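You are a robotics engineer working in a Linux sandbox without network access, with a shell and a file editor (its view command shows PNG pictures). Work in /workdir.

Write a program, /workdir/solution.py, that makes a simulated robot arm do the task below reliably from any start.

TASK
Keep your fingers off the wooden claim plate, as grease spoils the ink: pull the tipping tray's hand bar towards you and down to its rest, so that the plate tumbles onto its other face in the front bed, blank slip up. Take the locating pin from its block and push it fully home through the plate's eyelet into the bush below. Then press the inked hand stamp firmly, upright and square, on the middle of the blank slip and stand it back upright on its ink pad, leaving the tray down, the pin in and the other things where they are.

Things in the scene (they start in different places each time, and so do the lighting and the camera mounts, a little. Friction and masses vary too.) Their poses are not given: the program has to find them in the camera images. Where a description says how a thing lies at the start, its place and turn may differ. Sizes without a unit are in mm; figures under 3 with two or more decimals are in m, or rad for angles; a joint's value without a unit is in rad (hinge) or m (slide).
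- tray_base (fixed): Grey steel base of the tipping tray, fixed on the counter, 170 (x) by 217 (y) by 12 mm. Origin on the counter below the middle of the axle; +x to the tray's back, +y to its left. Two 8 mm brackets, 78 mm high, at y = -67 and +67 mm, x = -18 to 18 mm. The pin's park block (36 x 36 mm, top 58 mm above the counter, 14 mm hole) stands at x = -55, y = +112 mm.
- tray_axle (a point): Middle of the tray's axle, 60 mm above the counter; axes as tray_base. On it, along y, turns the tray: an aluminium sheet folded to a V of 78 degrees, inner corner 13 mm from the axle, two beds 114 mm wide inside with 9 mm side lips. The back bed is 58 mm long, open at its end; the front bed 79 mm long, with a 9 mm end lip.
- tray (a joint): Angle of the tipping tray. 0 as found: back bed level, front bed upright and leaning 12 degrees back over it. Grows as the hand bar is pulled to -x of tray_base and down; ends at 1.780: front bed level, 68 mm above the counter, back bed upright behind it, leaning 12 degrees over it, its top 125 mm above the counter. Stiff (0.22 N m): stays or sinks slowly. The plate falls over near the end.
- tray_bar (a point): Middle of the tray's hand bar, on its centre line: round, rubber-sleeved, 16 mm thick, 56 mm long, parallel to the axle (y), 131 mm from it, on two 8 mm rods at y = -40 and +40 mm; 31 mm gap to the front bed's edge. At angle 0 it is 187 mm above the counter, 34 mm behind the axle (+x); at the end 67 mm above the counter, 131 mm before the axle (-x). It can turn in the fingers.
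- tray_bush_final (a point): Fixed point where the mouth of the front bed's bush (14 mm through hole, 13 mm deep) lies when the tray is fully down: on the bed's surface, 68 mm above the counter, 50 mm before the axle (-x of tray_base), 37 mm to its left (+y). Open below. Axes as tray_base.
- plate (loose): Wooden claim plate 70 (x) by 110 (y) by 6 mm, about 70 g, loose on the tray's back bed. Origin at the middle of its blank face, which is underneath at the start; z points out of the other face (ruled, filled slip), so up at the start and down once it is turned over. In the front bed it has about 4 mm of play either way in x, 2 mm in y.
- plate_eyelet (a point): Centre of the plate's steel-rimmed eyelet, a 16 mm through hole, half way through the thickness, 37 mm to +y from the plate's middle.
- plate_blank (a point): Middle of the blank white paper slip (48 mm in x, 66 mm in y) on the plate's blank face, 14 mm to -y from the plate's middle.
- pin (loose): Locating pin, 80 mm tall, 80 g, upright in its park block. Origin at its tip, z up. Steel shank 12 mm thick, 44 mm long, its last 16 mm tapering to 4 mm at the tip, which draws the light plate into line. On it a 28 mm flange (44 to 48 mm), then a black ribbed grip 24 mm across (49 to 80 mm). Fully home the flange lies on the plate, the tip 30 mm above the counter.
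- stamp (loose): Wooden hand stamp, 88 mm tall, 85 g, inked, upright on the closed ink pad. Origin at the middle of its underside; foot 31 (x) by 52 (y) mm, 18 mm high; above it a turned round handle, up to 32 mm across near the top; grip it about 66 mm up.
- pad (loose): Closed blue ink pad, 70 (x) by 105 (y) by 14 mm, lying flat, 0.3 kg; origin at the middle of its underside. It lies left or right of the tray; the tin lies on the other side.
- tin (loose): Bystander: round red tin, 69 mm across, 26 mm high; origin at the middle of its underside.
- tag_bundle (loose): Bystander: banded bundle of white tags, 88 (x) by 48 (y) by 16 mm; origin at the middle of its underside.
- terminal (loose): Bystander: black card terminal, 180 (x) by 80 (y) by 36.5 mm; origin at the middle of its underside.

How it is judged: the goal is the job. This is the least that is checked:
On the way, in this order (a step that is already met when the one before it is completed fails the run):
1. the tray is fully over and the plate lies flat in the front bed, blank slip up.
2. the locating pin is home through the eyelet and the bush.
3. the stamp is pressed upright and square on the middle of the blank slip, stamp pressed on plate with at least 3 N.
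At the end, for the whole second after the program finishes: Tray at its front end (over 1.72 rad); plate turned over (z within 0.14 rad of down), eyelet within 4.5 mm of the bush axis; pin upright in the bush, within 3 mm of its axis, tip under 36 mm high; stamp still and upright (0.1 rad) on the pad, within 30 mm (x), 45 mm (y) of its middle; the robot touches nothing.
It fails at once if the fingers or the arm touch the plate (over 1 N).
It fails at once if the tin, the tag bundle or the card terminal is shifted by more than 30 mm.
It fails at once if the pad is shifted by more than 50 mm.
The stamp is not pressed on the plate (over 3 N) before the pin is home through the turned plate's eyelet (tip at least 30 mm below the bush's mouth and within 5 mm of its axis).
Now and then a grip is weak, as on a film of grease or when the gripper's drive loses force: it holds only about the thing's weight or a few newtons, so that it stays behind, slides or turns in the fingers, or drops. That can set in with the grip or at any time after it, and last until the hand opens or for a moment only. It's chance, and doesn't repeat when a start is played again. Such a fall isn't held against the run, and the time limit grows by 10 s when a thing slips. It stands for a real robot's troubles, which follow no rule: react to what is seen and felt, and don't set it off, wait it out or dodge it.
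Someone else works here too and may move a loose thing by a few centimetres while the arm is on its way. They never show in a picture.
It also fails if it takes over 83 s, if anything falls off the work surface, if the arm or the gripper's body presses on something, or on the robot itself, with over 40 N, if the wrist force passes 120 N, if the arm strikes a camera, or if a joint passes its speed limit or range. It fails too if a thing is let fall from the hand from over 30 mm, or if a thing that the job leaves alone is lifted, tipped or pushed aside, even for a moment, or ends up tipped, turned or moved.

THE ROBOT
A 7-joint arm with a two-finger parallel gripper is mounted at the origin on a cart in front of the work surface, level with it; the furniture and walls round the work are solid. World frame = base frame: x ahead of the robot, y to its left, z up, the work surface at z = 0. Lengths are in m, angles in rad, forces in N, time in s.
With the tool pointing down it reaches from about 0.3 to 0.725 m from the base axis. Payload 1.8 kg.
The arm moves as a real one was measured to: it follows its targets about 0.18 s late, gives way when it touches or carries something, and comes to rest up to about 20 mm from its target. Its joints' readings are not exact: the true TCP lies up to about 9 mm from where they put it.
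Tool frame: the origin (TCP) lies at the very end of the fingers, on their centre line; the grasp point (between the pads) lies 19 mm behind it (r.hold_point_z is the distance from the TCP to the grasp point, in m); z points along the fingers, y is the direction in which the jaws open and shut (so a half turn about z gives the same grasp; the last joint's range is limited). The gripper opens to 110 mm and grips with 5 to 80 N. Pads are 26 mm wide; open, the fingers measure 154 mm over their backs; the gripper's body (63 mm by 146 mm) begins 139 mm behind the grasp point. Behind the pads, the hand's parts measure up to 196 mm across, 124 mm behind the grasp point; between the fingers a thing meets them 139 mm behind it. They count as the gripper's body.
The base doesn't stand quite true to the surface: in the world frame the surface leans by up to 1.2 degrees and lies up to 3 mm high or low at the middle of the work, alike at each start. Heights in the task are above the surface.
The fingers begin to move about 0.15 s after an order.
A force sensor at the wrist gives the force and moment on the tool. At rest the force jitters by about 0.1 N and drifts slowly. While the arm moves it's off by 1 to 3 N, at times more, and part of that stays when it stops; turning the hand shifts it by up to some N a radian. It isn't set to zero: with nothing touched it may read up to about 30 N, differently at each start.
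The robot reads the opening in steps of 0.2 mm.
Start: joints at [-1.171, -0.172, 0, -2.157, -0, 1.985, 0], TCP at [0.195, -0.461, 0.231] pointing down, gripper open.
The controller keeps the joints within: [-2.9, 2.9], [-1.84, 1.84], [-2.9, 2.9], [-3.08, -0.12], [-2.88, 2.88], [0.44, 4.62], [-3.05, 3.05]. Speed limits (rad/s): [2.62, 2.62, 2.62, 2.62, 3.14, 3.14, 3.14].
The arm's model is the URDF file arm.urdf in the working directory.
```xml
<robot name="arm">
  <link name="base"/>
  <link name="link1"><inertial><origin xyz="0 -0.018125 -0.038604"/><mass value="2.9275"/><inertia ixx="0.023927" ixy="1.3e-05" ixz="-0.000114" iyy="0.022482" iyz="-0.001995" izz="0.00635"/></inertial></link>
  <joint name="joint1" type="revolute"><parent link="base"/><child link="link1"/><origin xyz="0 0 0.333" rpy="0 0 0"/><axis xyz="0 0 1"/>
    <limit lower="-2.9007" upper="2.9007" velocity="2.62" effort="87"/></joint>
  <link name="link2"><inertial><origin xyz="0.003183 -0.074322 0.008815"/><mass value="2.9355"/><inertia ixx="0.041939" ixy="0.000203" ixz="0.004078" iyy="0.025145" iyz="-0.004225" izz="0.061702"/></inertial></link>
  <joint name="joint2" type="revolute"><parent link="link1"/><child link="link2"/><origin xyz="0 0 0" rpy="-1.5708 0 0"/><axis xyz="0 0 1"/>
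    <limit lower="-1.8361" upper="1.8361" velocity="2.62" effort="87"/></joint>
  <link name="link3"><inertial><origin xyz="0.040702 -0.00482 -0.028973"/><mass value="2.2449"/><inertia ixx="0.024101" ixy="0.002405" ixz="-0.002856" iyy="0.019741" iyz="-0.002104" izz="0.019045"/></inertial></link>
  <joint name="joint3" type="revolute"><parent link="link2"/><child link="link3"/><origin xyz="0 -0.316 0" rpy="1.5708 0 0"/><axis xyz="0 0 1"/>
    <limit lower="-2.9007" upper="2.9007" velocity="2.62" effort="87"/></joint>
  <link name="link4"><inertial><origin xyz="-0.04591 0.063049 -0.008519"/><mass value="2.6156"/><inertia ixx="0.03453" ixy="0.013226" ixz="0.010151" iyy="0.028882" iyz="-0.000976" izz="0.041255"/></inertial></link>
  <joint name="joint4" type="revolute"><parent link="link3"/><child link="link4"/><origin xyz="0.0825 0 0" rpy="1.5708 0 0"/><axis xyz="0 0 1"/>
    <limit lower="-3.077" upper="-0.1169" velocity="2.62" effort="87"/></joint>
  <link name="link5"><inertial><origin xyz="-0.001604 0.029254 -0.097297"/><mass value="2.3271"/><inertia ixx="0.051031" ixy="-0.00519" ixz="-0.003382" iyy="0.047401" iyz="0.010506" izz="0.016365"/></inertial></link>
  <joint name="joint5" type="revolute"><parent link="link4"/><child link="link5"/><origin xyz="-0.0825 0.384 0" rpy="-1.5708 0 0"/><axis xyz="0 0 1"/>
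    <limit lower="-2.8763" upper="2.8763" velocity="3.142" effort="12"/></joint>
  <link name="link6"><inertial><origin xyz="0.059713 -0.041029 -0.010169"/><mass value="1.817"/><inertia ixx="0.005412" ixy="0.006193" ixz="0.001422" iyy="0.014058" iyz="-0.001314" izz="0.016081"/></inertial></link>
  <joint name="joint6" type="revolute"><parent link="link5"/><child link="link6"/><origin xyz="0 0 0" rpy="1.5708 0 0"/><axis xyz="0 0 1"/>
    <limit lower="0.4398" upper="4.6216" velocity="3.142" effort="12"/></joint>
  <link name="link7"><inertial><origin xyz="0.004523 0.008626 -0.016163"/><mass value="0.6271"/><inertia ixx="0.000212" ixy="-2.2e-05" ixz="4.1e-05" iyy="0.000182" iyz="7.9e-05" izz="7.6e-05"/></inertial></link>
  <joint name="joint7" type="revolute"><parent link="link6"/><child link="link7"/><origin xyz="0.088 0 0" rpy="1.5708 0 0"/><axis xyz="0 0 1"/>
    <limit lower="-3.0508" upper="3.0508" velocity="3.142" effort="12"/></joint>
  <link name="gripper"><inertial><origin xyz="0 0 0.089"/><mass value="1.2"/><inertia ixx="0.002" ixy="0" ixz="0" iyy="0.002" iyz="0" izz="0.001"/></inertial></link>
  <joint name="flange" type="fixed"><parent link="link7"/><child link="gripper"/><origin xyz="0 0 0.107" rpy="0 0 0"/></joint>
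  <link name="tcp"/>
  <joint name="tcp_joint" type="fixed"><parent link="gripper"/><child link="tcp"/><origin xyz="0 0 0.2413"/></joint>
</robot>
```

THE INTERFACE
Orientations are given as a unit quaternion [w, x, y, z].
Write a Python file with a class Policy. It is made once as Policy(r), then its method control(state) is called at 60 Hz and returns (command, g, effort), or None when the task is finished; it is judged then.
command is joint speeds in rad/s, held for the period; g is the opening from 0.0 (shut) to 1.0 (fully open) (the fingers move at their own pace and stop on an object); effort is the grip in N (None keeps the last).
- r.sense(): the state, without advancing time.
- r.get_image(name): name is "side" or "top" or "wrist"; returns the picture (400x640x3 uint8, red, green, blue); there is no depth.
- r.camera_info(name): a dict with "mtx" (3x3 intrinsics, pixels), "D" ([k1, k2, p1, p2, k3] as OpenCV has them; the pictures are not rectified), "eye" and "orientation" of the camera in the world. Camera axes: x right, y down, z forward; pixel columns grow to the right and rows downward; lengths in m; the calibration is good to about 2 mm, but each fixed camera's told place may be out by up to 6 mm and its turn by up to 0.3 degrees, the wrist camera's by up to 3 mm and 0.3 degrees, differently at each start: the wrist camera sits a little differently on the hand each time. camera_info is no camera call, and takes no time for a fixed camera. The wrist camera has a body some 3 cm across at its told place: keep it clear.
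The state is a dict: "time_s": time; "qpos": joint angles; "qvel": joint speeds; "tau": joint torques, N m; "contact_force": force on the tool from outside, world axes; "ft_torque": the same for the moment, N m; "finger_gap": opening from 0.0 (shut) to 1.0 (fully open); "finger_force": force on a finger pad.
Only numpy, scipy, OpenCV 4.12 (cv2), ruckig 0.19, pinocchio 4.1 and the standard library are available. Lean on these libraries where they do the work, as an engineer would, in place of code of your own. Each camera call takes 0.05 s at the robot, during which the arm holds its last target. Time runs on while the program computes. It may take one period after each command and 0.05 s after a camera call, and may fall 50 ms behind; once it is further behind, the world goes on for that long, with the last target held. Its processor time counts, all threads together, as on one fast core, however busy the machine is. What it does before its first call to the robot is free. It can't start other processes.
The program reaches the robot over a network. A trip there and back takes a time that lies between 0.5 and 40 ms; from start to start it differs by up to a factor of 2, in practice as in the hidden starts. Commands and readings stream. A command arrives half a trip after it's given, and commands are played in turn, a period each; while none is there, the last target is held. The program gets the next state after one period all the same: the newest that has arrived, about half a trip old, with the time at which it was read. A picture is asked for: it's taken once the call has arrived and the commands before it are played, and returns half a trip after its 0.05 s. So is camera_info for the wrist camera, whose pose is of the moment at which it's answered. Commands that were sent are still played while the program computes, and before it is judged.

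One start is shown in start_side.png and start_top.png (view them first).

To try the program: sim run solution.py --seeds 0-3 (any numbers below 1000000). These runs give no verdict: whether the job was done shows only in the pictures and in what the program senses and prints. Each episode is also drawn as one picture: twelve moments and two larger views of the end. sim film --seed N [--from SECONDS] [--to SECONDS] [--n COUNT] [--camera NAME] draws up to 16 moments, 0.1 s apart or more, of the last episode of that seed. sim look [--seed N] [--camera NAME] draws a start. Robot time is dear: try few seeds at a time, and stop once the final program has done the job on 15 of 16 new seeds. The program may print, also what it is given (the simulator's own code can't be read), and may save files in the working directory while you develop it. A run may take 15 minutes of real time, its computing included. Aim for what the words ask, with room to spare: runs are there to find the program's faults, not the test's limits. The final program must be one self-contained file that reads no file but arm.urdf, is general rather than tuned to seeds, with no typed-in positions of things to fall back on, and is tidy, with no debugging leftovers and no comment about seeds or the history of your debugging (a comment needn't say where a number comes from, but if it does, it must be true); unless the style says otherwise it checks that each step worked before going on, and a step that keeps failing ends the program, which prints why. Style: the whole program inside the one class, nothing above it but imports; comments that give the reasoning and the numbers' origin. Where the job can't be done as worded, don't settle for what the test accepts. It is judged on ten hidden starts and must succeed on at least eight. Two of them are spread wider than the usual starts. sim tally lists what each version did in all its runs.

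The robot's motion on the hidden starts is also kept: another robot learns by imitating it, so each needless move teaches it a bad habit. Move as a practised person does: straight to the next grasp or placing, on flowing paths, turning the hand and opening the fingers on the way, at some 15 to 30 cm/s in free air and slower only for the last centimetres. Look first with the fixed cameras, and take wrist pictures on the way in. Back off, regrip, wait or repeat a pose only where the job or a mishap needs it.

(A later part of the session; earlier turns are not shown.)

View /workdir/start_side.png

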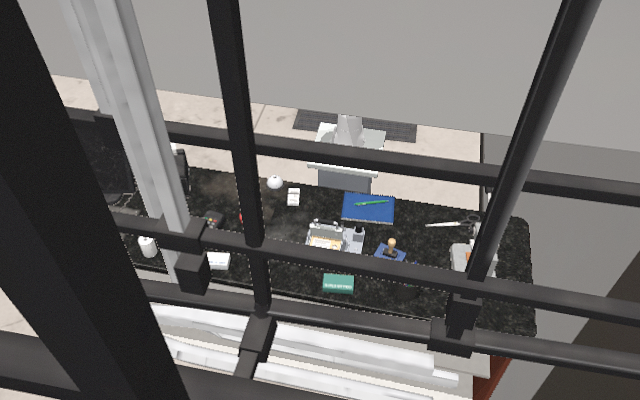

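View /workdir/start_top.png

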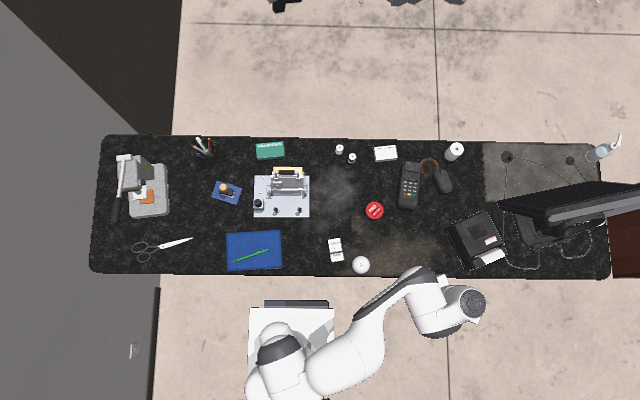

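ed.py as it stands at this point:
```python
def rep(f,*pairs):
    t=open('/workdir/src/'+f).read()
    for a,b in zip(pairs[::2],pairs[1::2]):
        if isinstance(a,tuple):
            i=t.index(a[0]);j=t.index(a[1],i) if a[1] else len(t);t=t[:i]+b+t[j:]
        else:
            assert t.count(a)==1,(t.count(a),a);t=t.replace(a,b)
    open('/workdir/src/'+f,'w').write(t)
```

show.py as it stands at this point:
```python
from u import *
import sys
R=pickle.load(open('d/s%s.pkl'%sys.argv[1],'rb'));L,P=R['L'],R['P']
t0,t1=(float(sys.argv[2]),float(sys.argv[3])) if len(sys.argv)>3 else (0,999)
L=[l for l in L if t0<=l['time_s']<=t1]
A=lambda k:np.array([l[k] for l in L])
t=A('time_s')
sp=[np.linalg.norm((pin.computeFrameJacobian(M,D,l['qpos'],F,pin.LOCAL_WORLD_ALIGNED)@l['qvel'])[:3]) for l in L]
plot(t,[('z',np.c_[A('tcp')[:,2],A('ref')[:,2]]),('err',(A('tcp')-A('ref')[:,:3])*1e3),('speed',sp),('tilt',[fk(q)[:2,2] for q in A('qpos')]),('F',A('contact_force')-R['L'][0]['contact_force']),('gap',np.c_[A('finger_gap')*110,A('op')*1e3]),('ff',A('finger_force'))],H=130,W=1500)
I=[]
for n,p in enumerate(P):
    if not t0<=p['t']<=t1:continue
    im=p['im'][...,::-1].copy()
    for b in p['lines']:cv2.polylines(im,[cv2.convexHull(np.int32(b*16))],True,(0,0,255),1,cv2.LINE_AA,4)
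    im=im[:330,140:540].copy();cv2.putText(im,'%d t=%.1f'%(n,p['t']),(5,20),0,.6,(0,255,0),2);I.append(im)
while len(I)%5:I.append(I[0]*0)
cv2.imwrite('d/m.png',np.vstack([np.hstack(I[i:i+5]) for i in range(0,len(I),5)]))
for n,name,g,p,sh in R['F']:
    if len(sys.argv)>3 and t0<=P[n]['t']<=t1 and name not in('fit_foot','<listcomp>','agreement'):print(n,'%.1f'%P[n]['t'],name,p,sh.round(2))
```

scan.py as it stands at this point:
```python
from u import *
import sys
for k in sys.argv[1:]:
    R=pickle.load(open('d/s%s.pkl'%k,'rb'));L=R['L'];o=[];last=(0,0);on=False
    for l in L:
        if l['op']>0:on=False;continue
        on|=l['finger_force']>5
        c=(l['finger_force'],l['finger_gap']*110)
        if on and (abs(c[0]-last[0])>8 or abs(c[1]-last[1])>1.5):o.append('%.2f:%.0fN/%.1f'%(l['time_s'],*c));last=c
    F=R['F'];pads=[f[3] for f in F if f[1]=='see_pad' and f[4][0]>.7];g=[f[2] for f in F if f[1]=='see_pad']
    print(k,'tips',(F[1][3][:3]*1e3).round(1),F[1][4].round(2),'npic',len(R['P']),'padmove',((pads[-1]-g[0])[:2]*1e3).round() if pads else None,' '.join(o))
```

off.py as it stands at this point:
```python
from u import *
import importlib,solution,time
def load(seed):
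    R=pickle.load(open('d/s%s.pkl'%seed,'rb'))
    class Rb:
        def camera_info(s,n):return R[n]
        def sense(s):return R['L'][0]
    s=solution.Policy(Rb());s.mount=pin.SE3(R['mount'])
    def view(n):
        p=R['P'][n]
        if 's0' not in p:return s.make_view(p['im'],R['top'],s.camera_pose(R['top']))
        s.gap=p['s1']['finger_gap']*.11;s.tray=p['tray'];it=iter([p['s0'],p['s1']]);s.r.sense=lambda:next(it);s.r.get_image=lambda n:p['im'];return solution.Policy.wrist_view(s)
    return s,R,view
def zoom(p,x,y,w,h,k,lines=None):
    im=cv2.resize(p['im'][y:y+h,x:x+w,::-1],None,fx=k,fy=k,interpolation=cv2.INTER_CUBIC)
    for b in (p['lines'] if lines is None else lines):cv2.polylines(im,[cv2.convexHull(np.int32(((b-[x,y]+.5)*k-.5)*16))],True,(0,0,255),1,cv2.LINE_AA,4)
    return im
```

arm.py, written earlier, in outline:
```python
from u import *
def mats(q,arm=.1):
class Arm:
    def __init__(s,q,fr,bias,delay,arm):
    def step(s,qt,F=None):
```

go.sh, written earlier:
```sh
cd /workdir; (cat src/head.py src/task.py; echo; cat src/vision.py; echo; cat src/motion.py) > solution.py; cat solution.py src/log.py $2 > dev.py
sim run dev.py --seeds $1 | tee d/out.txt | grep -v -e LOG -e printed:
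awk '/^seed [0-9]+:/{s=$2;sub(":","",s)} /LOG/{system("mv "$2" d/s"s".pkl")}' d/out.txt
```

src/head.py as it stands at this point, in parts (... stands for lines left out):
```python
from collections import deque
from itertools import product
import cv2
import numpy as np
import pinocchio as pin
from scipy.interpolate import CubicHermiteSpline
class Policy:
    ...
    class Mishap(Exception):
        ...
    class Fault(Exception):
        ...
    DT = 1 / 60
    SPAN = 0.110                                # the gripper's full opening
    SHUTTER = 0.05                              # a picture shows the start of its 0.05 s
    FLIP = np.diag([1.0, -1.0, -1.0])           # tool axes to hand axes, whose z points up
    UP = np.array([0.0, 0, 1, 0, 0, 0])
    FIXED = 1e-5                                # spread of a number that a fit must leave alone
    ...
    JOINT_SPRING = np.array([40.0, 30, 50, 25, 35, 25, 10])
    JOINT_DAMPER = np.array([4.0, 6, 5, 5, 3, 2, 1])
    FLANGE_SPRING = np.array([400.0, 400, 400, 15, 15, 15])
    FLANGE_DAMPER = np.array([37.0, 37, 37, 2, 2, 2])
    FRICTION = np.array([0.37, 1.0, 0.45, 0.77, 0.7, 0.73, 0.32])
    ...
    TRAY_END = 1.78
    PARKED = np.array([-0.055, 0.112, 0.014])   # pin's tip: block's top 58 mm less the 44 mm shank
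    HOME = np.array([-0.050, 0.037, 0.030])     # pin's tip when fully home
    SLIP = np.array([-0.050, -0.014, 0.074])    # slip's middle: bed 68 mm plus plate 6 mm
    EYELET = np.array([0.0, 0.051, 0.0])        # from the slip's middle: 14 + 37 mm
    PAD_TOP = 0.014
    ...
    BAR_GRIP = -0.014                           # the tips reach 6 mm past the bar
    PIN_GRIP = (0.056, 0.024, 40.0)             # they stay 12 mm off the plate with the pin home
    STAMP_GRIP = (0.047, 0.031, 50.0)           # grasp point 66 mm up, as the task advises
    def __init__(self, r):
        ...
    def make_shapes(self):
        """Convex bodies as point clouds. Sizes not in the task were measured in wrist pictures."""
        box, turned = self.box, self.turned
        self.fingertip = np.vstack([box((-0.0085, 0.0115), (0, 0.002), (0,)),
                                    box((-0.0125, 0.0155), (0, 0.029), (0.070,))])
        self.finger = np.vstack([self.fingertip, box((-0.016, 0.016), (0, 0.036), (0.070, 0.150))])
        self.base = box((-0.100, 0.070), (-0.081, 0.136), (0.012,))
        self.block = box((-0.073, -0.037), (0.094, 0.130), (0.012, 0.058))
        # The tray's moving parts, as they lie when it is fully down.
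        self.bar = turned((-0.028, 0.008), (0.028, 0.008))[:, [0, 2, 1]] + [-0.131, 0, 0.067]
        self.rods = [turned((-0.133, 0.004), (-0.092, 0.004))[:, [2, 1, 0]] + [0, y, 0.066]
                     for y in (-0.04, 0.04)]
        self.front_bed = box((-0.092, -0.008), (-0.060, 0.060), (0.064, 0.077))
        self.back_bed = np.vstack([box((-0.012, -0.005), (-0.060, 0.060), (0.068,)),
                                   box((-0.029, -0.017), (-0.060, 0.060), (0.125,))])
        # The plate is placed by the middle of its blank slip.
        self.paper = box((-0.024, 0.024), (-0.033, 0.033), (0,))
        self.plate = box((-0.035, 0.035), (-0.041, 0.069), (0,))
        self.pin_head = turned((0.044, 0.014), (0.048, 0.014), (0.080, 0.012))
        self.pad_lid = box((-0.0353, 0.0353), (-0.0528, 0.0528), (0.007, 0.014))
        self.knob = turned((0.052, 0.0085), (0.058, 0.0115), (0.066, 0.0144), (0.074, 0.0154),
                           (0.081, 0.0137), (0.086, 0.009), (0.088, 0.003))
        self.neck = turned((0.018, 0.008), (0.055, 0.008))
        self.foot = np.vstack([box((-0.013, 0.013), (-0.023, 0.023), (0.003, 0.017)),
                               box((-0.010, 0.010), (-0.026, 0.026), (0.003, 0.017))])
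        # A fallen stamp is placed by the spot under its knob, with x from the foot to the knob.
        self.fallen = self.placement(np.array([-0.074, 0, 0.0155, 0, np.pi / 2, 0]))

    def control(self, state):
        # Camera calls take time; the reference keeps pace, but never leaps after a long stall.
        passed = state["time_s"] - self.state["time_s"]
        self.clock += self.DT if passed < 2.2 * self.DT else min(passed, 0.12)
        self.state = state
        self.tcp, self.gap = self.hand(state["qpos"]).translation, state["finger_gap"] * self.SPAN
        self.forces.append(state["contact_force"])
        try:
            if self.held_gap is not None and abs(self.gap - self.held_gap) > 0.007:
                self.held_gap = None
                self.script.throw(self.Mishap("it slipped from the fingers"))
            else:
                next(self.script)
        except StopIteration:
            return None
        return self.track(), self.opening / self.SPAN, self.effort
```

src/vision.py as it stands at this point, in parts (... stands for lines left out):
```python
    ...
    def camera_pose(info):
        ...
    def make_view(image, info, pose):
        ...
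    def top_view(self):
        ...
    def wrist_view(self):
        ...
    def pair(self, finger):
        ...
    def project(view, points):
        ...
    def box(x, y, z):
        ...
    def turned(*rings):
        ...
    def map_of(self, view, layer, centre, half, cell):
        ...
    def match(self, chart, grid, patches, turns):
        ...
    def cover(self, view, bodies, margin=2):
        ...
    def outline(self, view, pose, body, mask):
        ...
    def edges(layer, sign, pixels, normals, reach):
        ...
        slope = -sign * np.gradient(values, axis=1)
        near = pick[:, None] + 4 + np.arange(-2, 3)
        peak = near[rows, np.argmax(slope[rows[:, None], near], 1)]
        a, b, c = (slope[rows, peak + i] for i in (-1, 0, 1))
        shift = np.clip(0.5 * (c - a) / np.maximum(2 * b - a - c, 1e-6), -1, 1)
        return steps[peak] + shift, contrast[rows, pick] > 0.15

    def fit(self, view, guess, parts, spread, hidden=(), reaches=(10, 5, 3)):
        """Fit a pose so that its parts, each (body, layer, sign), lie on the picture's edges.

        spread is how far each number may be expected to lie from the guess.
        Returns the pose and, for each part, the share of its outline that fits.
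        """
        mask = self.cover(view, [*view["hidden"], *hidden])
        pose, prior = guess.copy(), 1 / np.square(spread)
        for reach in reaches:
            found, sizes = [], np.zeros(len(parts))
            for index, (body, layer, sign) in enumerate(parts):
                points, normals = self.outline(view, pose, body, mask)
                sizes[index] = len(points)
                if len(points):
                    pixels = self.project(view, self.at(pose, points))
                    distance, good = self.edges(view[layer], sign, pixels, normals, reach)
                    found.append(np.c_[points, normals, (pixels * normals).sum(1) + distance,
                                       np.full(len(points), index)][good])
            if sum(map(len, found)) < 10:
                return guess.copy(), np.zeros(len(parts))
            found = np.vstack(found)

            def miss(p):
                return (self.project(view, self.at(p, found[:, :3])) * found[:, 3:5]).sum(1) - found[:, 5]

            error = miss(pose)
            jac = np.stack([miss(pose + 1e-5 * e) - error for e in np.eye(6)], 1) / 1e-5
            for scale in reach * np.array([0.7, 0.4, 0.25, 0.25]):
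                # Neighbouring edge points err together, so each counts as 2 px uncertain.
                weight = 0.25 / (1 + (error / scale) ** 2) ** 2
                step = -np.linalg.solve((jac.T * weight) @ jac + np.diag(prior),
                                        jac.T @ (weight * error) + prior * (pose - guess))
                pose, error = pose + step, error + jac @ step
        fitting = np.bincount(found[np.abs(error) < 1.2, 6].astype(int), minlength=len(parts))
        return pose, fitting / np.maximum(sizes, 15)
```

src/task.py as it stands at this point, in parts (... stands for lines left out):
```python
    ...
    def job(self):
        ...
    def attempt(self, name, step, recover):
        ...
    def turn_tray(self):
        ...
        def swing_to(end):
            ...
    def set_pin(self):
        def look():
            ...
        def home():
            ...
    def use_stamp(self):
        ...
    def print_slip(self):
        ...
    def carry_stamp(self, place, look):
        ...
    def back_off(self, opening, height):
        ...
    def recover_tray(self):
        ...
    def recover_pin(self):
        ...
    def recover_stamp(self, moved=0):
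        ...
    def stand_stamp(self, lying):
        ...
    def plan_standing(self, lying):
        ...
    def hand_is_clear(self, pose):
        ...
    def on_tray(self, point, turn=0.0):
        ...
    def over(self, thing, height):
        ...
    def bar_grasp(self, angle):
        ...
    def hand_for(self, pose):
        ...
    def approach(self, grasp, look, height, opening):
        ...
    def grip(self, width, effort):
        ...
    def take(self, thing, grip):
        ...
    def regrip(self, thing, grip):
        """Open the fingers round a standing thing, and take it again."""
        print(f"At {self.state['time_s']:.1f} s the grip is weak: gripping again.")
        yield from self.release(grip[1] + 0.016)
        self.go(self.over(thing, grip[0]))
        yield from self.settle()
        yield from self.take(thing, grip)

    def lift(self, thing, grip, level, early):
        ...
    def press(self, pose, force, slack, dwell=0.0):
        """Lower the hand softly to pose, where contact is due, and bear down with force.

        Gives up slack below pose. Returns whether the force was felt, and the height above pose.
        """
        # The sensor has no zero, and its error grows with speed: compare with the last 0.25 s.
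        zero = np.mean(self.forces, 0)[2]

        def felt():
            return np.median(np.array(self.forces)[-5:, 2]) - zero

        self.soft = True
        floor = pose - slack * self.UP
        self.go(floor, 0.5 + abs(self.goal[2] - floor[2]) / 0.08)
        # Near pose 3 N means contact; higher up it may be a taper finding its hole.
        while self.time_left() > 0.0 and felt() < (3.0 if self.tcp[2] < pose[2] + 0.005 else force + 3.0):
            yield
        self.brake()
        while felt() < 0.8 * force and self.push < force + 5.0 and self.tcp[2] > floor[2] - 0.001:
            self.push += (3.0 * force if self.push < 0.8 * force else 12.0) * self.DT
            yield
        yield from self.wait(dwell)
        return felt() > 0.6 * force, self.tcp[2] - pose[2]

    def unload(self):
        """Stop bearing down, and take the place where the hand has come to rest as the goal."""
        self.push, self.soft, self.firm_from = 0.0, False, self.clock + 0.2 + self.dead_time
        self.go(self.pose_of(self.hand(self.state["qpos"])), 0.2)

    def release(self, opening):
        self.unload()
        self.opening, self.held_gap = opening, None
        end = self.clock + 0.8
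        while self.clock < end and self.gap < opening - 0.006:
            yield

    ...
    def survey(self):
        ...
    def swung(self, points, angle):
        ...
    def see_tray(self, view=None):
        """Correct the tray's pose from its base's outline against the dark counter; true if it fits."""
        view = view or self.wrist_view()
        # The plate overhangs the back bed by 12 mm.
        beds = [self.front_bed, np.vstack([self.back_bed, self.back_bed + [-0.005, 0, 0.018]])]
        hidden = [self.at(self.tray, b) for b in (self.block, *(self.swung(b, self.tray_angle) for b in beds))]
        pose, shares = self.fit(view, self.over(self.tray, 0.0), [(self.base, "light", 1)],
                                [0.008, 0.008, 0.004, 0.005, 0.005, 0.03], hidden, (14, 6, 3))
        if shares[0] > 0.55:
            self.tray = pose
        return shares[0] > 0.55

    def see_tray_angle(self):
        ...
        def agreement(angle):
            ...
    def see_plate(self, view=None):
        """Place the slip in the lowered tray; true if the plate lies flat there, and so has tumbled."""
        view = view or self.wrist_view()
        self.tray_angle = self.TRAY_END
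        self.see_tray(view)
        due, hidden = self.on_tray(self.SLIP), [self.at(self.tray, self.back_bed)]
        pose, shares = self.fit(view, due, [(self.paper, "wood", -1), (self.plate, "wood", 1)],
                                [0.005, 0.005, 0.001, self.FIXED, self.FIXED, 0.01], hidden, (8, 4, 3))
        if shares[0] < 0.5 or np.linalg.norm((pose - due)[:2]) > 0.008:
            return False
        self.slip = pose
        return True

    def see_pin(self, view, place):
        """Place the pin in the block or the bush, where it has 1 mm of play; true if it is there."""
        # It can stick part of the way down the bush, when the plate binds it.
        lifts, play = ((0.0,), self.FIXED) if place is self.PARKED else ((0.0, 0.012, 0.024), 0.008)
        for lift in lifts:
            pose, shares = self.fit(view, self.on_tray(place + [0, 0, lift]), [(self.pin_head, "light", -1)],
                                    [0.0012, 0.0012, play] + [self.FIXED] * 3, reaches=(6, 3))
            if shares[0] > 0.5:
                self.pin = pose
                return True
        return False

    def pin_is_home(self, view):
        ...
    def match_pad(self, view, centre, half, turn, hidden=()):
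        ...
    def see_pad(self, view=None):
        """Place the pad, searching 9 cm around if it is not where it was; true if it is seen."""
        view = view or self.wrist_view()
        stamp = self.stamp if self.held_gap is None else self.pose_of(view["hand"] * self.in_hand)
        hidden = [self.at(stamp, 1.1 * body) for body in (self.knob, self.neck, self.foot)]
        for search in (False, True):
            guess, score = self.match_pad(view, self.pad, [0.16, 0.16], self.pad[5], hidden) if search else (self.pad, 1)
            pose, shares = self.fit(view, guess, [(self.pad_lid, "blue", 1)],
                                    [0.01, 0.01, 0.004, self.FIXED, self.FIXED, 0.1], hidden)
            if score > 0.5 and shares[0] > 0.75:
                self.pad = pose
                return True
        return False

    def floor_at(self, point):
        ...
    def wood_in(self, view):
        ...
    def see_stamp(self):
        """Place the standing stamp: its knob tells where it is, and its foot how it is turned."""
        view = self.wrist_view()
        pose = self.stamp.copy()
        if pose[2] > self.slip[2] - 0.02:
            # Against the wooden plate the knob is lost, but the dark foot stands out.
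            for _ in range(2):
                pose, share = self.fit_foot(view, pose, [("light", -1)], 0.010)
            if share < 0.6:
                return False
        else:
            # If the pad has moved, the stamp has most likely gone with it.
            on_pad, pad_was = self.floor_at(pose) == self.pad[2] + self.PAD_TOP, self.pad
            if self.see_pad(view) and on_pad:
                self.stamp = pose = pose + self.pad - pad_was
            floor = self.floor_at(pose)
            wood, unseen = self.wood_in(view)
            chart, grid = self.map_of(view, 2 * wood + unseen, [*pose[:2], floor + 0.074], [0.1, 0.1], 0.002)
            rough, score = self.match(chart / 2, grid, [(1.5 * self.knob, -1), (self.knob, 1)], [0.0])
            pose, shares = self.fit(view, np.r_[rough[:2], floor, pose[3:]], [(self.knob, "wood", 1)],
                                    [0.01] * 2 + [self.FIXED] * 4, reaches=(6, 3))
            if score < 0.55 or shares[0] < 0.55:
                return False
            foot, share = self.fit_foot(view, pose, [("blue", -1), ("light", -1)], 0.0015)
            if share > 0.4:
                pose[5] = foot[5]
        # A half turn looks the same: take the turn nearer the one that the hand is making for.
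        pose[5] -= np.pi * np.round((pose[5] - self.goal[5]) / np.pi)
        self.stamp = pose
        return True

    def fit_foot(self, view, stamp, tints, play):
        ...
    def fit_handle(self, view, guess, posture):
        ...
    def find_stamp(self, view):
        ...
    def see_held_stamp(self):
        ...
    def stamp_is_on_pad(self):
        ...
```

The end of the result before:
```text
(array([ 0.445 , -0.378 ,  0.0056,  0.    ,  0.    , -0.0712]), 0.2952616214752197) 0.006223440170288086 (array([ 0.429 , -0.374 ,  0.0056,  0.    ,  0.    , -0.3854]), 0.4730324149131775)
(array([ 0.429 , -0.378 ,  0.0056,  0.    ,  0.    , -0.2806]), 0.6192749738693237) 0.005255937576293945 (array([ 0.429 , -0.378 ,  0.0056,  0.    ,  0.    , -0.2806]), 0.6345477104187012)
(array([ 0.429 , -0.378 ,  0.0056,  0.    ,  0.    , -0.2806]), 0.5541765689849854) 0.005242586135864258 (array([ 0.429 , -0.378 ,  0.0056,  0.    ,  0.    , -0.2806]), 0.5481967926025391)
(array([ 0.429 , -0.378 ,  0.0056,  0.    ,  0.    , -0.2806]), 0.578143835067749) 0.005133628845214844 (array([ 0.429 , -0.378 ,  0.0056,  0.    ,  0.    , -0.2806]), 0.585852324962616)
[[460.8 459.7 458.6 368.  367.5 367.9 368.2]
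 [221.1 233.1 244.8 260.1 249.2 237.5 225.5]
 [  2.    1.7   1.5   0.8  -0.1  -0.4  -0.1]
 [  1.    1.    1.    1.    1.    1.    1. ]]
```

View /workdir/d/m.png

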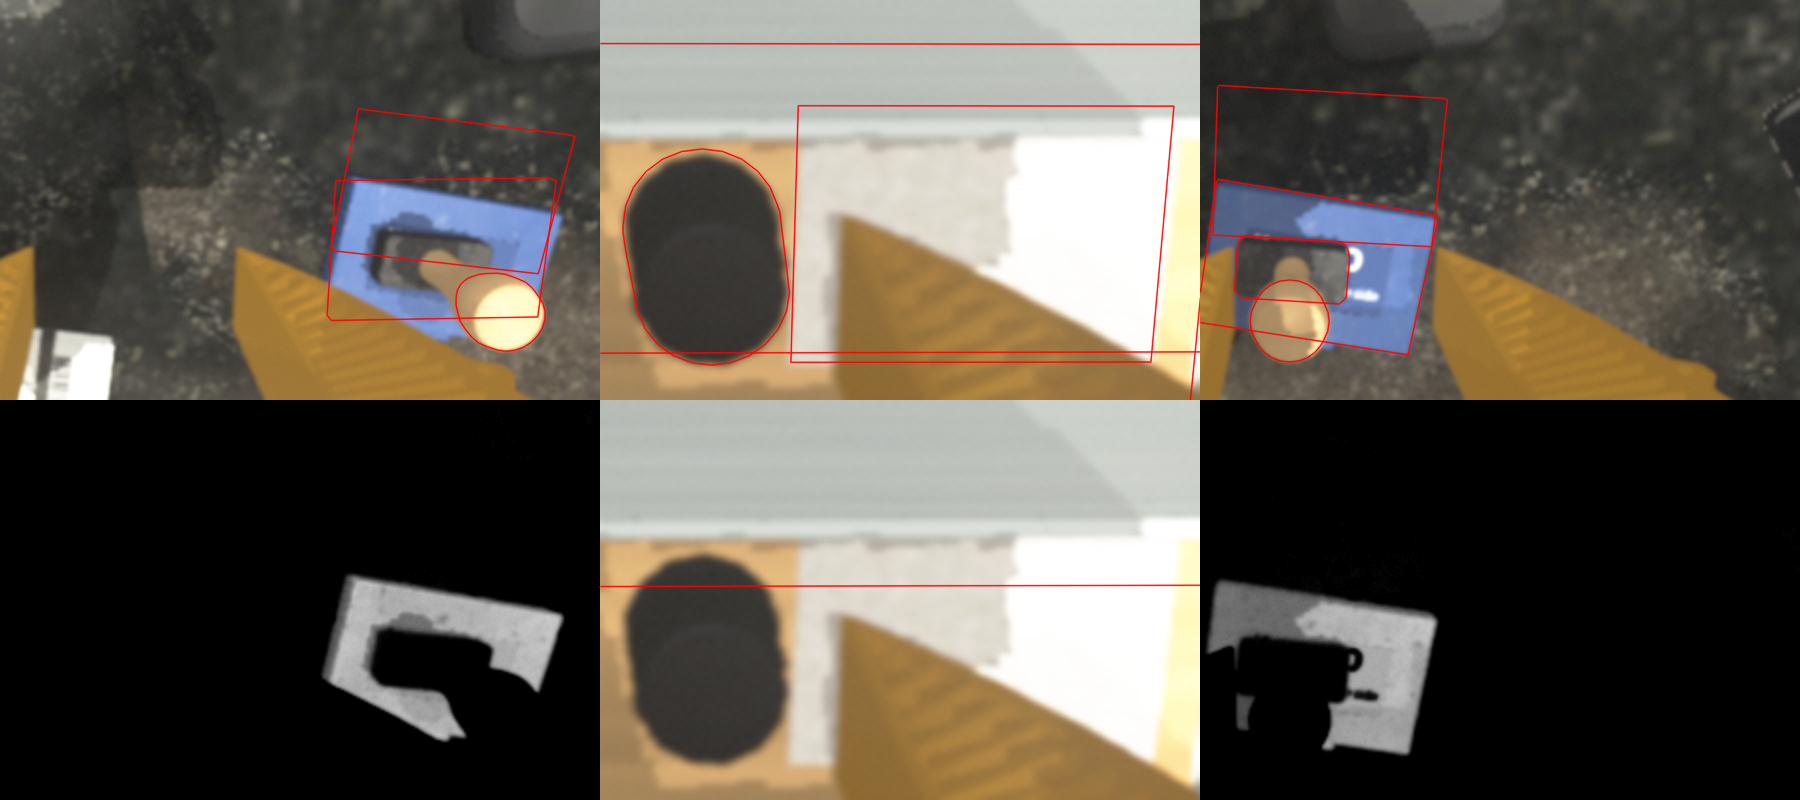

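```bash
cd /workdir; python3 - <<'E'
from ed import rep
rep('head.py',"box((-0.029, -0.017)","box((-0.025, -0.017)",
'''            if self.held_gap is not None and''','''            if self.held_gap is not None and''')
rep('vision.py',"reaches=(10, 5, 3)):","reaches=(10, 5, 3), blur=1.2):","np.abs(error) < 1.2","np.abs(error) < blur",
"the share of its outline that fits.","the share of its outline within blur px of an edge.")
rep('task.py',"[-0.005, 0, 0.018]","[-0.009, 0, 0.018]",
"        pose, shares = self.fit(view, due, [(self.paper","        # Overexposed paper spreads by up to 2 px.\n        pose, shares = self.fit(view, due, [(self.paper",
"hidden, (8, 4, 3))","hidden, (8, 4, 3), 2.2)",
"[self.FIXED] * 3, reaches=(6, 3))\n            if shares[0] > 0.5:","[self.FIXED] * 3, reaches=(6, 3), blur=2.0)\n            if shares[0] > 0.6:",
("        stamp = self.stamp if self.held_gap","                self.pad = pose"),'''        bodies = [1.1 * body for body in (self.knob, self.neck, self.foot)]
        held = [self.at(self.pose_of(view["hand"] * self.in_hand), b) for b in bodies if self.held_gap]
        guess, score = self.pad, 1.0
        for search in (False, True):
            if search:
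                guess, score = self.match_pad(view, self.pad, [0.16, 0.16], self.pad[5], held)
            stamp = self.over(guess, self.PAD_TOP) if search else self.stamp
            pose, shares = self.fit(view, guess, [(self.pad_lid, "blue", 1)],
                                    [0.01, 0.01, 0.004, self.FIXED, self.FIXED, 0.1],
                                    held or [self.at(stamp, b) for b in bodies])
            if score > 0.4 and shares[0] > (0.65 if search else 0.75):
''',
("            # If the pad has moved","            pose, shares = self.fit(view, np.r_[rough"),'''            # If the pad has moved, the stamp has most likely gone with it.
            pad_was, pad_seen = self.pad, self.see_pad(view)
            if np.linalg.norm((self.pad - pad_was)[:2]) > 0.010:
                self.stamp = pose = self.over(self.pad, self.PAD_TOP)
            wood, unseen = self.wood_in(view)
            # Where the knob seems to be depends on what the stamp stands on, and the other way round.
            rough = pose
            for _ in range(2):
                floor = self.floor_at(rough) if pad_seen else pose[2]
                chart, grid = self.map_of(view, 2 * wood + unseen, [*pose[:2], floor + 0.074], [0.1, 0.1], 0.002)
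                rough, score = self.match(chart / 2, grid, [(1.5 * self.knob, -1), (self.knob, 1)], [0.0])
''',
"score < 0.55 or shares[0] < 0.55","score < 0.45 or shares[0] < 0.55",
("        while felt() < 0.8 * force and","    def unload"),'''        # If the hand sinks further, the fingers are sliding: stop bearing down at once.
        lowest, until = max(floor[2] - 0.001, self.tcp[2] - 0.005), np.inf
        while self.clock < until:
            if self.tcp[2] < lowest:
                self.push = 0.0
                return False, self.tcp[2] - pose[2]
            if felt() < 0.8 * force and self.push < force + 5.0:
                # Dry friction in the arm takes up the first few newtons.
                self.push += (3.0 * force if self.push < min(felt() + 3.0, 0.8 * force) else 12.0) * self.DT
            else:
                until = min(until, self.clock + dwell)
            yield
        return felt() > 0.6 * force, self.tcp[2] - pose[2]

''',
"self.release(grip[1] + 0.016)","self.release(grip[1] + 0.010)",
"self.gap < opening - 0.006","self.gap < opening - 0.005",
)
E
bash go.sh 13 /tmp/wk.py; python3 show.py 13 12 99 | grep -v FOOT; bash go.sh 14-21; python3 scan.py 14 15 16 17 18 19 20 21
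```

```text
seed 13: ran (29.41 s, 0.05 s of it while the program computed)
  peaks (forces smoothed over 0.04 s; joint_speed as a share of its limit): {'wrist_N': 12.26, 'joint_speed': 0.6}
    press t=7.0 True err [-0.2  2.3 -0.1] push 4.2 F [-2.1 -0.8  5.3]
    press t=12.6 True err [ 0.   0.9 -1.2] push 6.2 F [0.5 0.7 4.6]
    press t=20.9 False err [-1.  -1.5 -5.2] push 0.0 F [0.5 0.4 3.4]
    At 20.9 s the grip is weak: gripping again.
    press t=22.9 True err [ 0.5  0.  -0.7] push 11.0 F [ 0.5 -0.8 12.1]
    press t=26.9 True err [ 2.3 -0.8 -0.7] push 0.0 F [0.4 1.2 3.5]
    Done: the plate is turned, pinned and stamped, and the stamp is back on its pad.
seed 13 drawn, picture: /workdir/pics/film_20_13.png
1 run
9 13.3 see_tray [ 0.6038  0.1468  0.0056 -0.      0.     -0.1207] [0.91]
9 13.3 see_plate [ 0.55    0.1407  0.0799 -0.      0.     -0.1235] [0.97 0.93]
9 13.3 see_pin [ 0.5581  0.1897  0.0353 -0.     -0.     -0.1207] [1.]
10 15.2 see_pad [ 0.4775 -0.3921 -0.0007 -0.     -0.     -0.2599] [0.2]
10 15.2 see_pad [ 0.4314 -0.3745  0.0093 -0.      0.     -0.3332] [1.]
10 15.2 see_stamp [ 0.4378 -0.3664  0.0233 -0.      0.     -0.3332] [0.78]
11 15.6 see_pad [ 0.4293 -0.3779  0.0058 -0.      0.     -0.338 ] [0.99]
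11 15.6 see_stamp [ 0.4402 -0.3665  0.0057  0.      0.     -0.2789] [0.25]
12 15.9 see_pad [ 0.4283 -0.3782  0.004  -0.      0.     -0.3352] [1.]
12 15.9 see_stamp [ 0.4361 -0.3676  0.018  -0.     -0.     -0.2789] [0.86]
14 25.7 see_pad [ 0.4276 -0.3791  0.0035 -0.      0.     -0.3353] [1.]
15 27.8 see_pad [ 0.428  -0.3777  0.0029 -0.      0.     -0.331 ] [1.]
15 27.8 see_stamp [ 0.4313 -0.3827  0.0169  0.      0.     -0.3353] [0.89]
seed 14: ran (24.67 s)
  peaks (forces smoothed over 0.04 s; joint_speed as a share of its limit): {'wrist_N': 13.78, 'joint_speed': 0.49}
    press t=5.9 True err [ 0.8  2.5 -0.6] push 0.0 F [-2.9  0.8  6.2]
    press t=11.0 True err [-0.8 -0.3 -0.9] push 0.0 F [-0.6  3.4  3.6]
    press t=18.7 True err [ 3.5 -0.6  6.6] push 9.0 F [ 0.2 -0.3 14.1]
    press t=22.2 True err [-0.2  2.  -1.8] push 0.0 F [-1.2  0.4  4.2]
    Done: the plate is turned, pinned and stamped, and the stamp is back on its pad.
seed 15: ran (24.26 s)
  peaks (forces smoothed over 0.04 s; joint_speed as a share of its limit): {'wrist_N': 11.65, 'joint_speed': 0.57}
    press t=6.4 True err [-1.5  2.7 -0.6] push 0.0 F [-2.4 -0.   6.5]
    press t=12.0 True err [-0.6  0.4 -0.8] push 6.0 F [0.1 2.9 4.9]
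    press t=18.8 True err [ 1.4  1.  -1.5] push 11.0 F [ 0.9  1.9 11.8]
    press t=21.8 True err [0.3 0.7 0.5] push 0.0 F [-1.1 -0.2  5. ]
    Done: the plate is turned, pinned and stamped, and the stamp is back on its pad.
seed 16: ran (22.62 s)
  peaks (forces smoothed over 0.04 s; joint_speed as a share of its limit): {'wrist_N': 13.71, 'joint_speed': 0.52}
    press t=5.9 True err [ 1.4  2.5 -0.1] push 0.0 F [-2.3  1.3  7.2]
    press t=11.4 True err [-0.4  0.5 -0.9] push 5.6 F [-0.8  2.9  4.8]
    press t=17.4 True err [ 1.2 -0.5  0.9] push 10.4 F [-0.8  1.1 13.7]
    press t=20.1 True err [ 1.3  0.9 -1.6] push 0.0 F [-0.6 -0.5  4.1]
    Done: the plate is turned, pinned and stamped, and the stamp is back on its pad.
seed 17: ran (26.19 s, 0.06 s of it while the program computed)
  peaks (forces smoothed over 0.04 s; joint_speed as a share of its limit): {'wrist_N': 13.28, 'joint_speed': 0.52}
    press t=5.9 True err [2.4 1.6 0.1] push 0.0 F [-2.2  1.9  6.6]
    press t=11.7 True err [-0.5  1.1 -0.9] push 5.8 F [0.6 2.1 4.7]
    press t=19.8 True err [ 1.5 -0.4  0.2] push 10.6 F [-0.6  2.1 12.9]
    press t=23.6 True err [ 0.4  0.8 -1.4] push 0.0 F [ 0.3 -1.3  4.6]
    Done: the plate is turned, pinned and stamped, and the stamp is back on its pad.
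seed 18: ran (25.65 s)
  peaks (forces smoothed over 0.04 s; joint_speed as a share of its limit): {'wrist_N': 13.01, 'joint_speed': 0.54}
    press t=6.0 True err [0.9 1.7 0.2] push 0.0 F [-3.3 -0.2  9.1]
    press t=11.6 True err [-0.   0.6 -0.8] push 6.2 F [-0.4  2.8  4.6]
    press t=19.6 True err [ 1.9  0.3 -0.3] push 11.2 F [-0.6  2.2 12.2]
    press t=23.2 True err [-0.3  0.3  2.2] push 0.0 F [-1.5 -1.7  2.8]
    Done: the plate is turned, pinned and stamped, and the stamp is back on its pad.
seed 19: ran (24.9 s)
  peaks (forces smoothed over 0.04 s; joint_speed as a share of its limit): {'wrist_N': 12.35, 'joint_speed': 0.55}
    press t=6.2 True err [ 0.5  2.1 -0.1] push 0.6 F [-3.2 -0.3  4.8]
    press t=11.8 True err [-0.2  1.  -0.8] push 6.0 F [1.5 4.  4.7]
    press t=19.1 True err [ 1.3  0.9 -0.4] push 10.6 F [ 0.   2.  13.1]
    press t=22.4 True err [-0.1  1.   0.7] push 0.0 F [-0.7  0.6  1.9]
    Done: the plate is turned, pinned and stamped, and the stamp is back on its pad.
seed 20: ran (23.63 s)
  peaks (forces smoothed over 0.04 s; joint_speed as a share of its limit): {'wrist_N': 13.03, 'joint_speed': 0.53}
    press t=6.1 True err [-0.1  3.  -0.7] push 0.3 F [-2.2  1.4  6. ]
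    press t=11.6 True err [-0.3 -0.1 -0.9] push 4.8 F [-0.3  2.2  4.8]
    press t=18.2 True err [ 1.1 -1.1  0.4] push 10.6 F [-0.8  1.  13.1]
    press t=21.1 True err [ 1.4  0.7 -1.3] push 0.0 F [0.8 0.6 4.3]
    Done: the plate is turned, pinned and stamped, and the stamp is back on its pad.
seed 21: ran (26.33 s)
  peaks (forces smoothed over 0.04 s; joint_speed as a share of its limit): {'wrist_N': 12.19, 'joint_speed': 0.57}
    press t=6.6 True err [ 0.   2.2 -0. ] push 0.0 F [-3.4  1.3  5.5]
    press t=12.2 True err [ 0.1  0.6 -1. ] push 6.0 F [-0.6  2.6  4.7]
    press t=20.2 True err [ 2.   0.  -1.3] push 11.0 F [-0.1  0.  12.8]
    press t=23.9 True err [ 1.5 -0.4  0.5] push 0.0 F [-0.3  0.5  4.7]
    Done: the plate is turned, pinned and stamped, and the stamp is back on its pad.
seed 14 drawn, picture: /workdir/pics/film_28_14.png
seed 15 drawn, picture: /workdir/pics/film_28_15.png
seed 16 drawn, picture: /workdir/pics/film_28_16.png
seed 17 drawn, picture: /workdir/pics/film_28_17.png
seed 18 drawn, picture: /workdir/pics/film_28_18.png
seed 19 drawn, picture: /workdir/pics/film_28_19.png
seed 20 drawn, picture: /workdir/pics/film_28_20.png
seed 21 drawn, picture: /workdir/pics/film_28_21.png
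8 run
14 tips [-0.6 -0.2  0.1] [0.74 1.  ] npic 16 padmove [14. -9.] 3.21:14N/13.5 8.74:40N/20.0 14.40:51N/25.5 15.08:52N/23.8 15.10:28N/24.5 15.12:16N/25.5 15.23:53N/24.0
15 tips [0.2 3.1 0.3] [0.74 1.  ] npic 16 padmove [ 9. -5.] 3.69:14N/13.5 9.22:40N/20.0 14.83:51N/25.5
16 tips [-1.2  0.5  0.5] [0.85 1.  ] npic 16 padmove [ 5. -2.] 3.23:14N/13.5 8.73:40N/20.0 14.20:51N/25.5
17 tips [ 1.4  1.2 -1.3] [0.71 0.96] npic 17 padmove [12. -5.] 3.19:14N/13.5 8.93:41N/19.9 15.37:51N/25.5
18 tips [-1.6  0.6 -0.2] [0.65 0.89] npic 16 padmove [ 9. -7.] 3.31:14N/13.5 8.81:40N/20.0 15.08:51N/25.6 19.88:52N/23.8 19.90:28N/24.5 19.92:15N/25.6 19.97:7N/26.9 20.00:50N/23.5
19 tips [-0.   2.5 -0.2] [0.71 0.77] npic 16 padmove [ 7. -9.] 3.51:14N/13.5 9.07:40N/20.0 15.07:51N/25.5
20 tips [ 0.5 -0.1  0.4] [0.79 1.  ] npic 16 padmove [6. 1.] 3.42:14N/13.5 8.94:40N/20.0 14.58:51N/25.5
21 tips [ 1.2  0.  -0.6] [0.78 1.  ] npic 16 padmove [ -4. -15.] 3.92:14N/13.5 9.44:40N/20.0 15.90:51N/25.5
```

```bash
cd /workdir; export OMP_NUM_THREADS=1; f(){ sim film --seed $1 --from $2 --to $3 --n 2 --camera wrist | sed -n 's/.*picture: //p'; }; A=$(f 14 17.3 18.6); B=$(f 19 17.8 19.0); C=$(f 21 18.9 20.1); python3 -c "
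import cv2,numpy as np
I=[cv2.imread(p) for p in '$A $B $C'.split()];print(I[0].shape);m=np.vstack(I);k=1500/m.shape[1]
cv2.imwrite('d/m1.png',cv2.resize(m,None,fx=k,fy=k,interpolation=cv2.INTER_CUBIC))"; python3 show.py 19
cat > reach.py <<'E'
from off import *
from arm import Arm
for x,y,a in[(.70,.0,0),(.68,.2,.4),(.68,-.2,-.45),(.47,0,.4),(.47,.2,-.45)]:
    s,R,_=load(19);s.tray=np.array([x,y,0,0,0,a]);arm=Arm(s.q_ref,s.FRICTION,np.zeros(7),7.5,np.r_[[.07]*4,[.02]*3]);s.dead_time=.148;E=[];Q=[]
    def sc():
        yield from s.approach(lambda:s.bar_grasp(0),lambda:True,.065,.06)
        s.stroke(lambda u:s.bar_grasp(1.78*u)-s.bar_grasp(0),2.2);yield from s.finish()
        yield from s.approach(lambda:np.array([.65,-.33,.06,0,0,1.8]),lambda:True,.085,.06)
        s.go(s.goal+.13*s.UP);yield from s.finish()
    for _ in sc():
        s.state={'qpos':arm.q};s.tcp=fk(arm.q)[:3,3];s.track();E.append(np.linalg.norm(s.tcp-s.reference(s.clock-s.dead_time)[:3]));Q.append(abs(arm.v).max());arm.step(s.q_target);s.clock+=s.DT
    print(x,y,a,'max err mm',round(max(E)*1e3,1),'max qd',round(max(Q),2))
E
python3 reach.py
```

View /workdir/d/m1.png

View /workdir/d/p.png

```text
(450, 1200, 3)
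0.7 0.0 0 max err mm 1.8 max qd 1.43
0.68 0.2 0.4 max err mm 4.4 max qd 1.61
0.68 -0.2 -0.45 max err mm 3.3 max qd 1.27
0.47 0 0.4 max err mm 1.4 max qd 1.47
0.47 0.2 -0.45 max err mm 1.8 max qd 1.66
```

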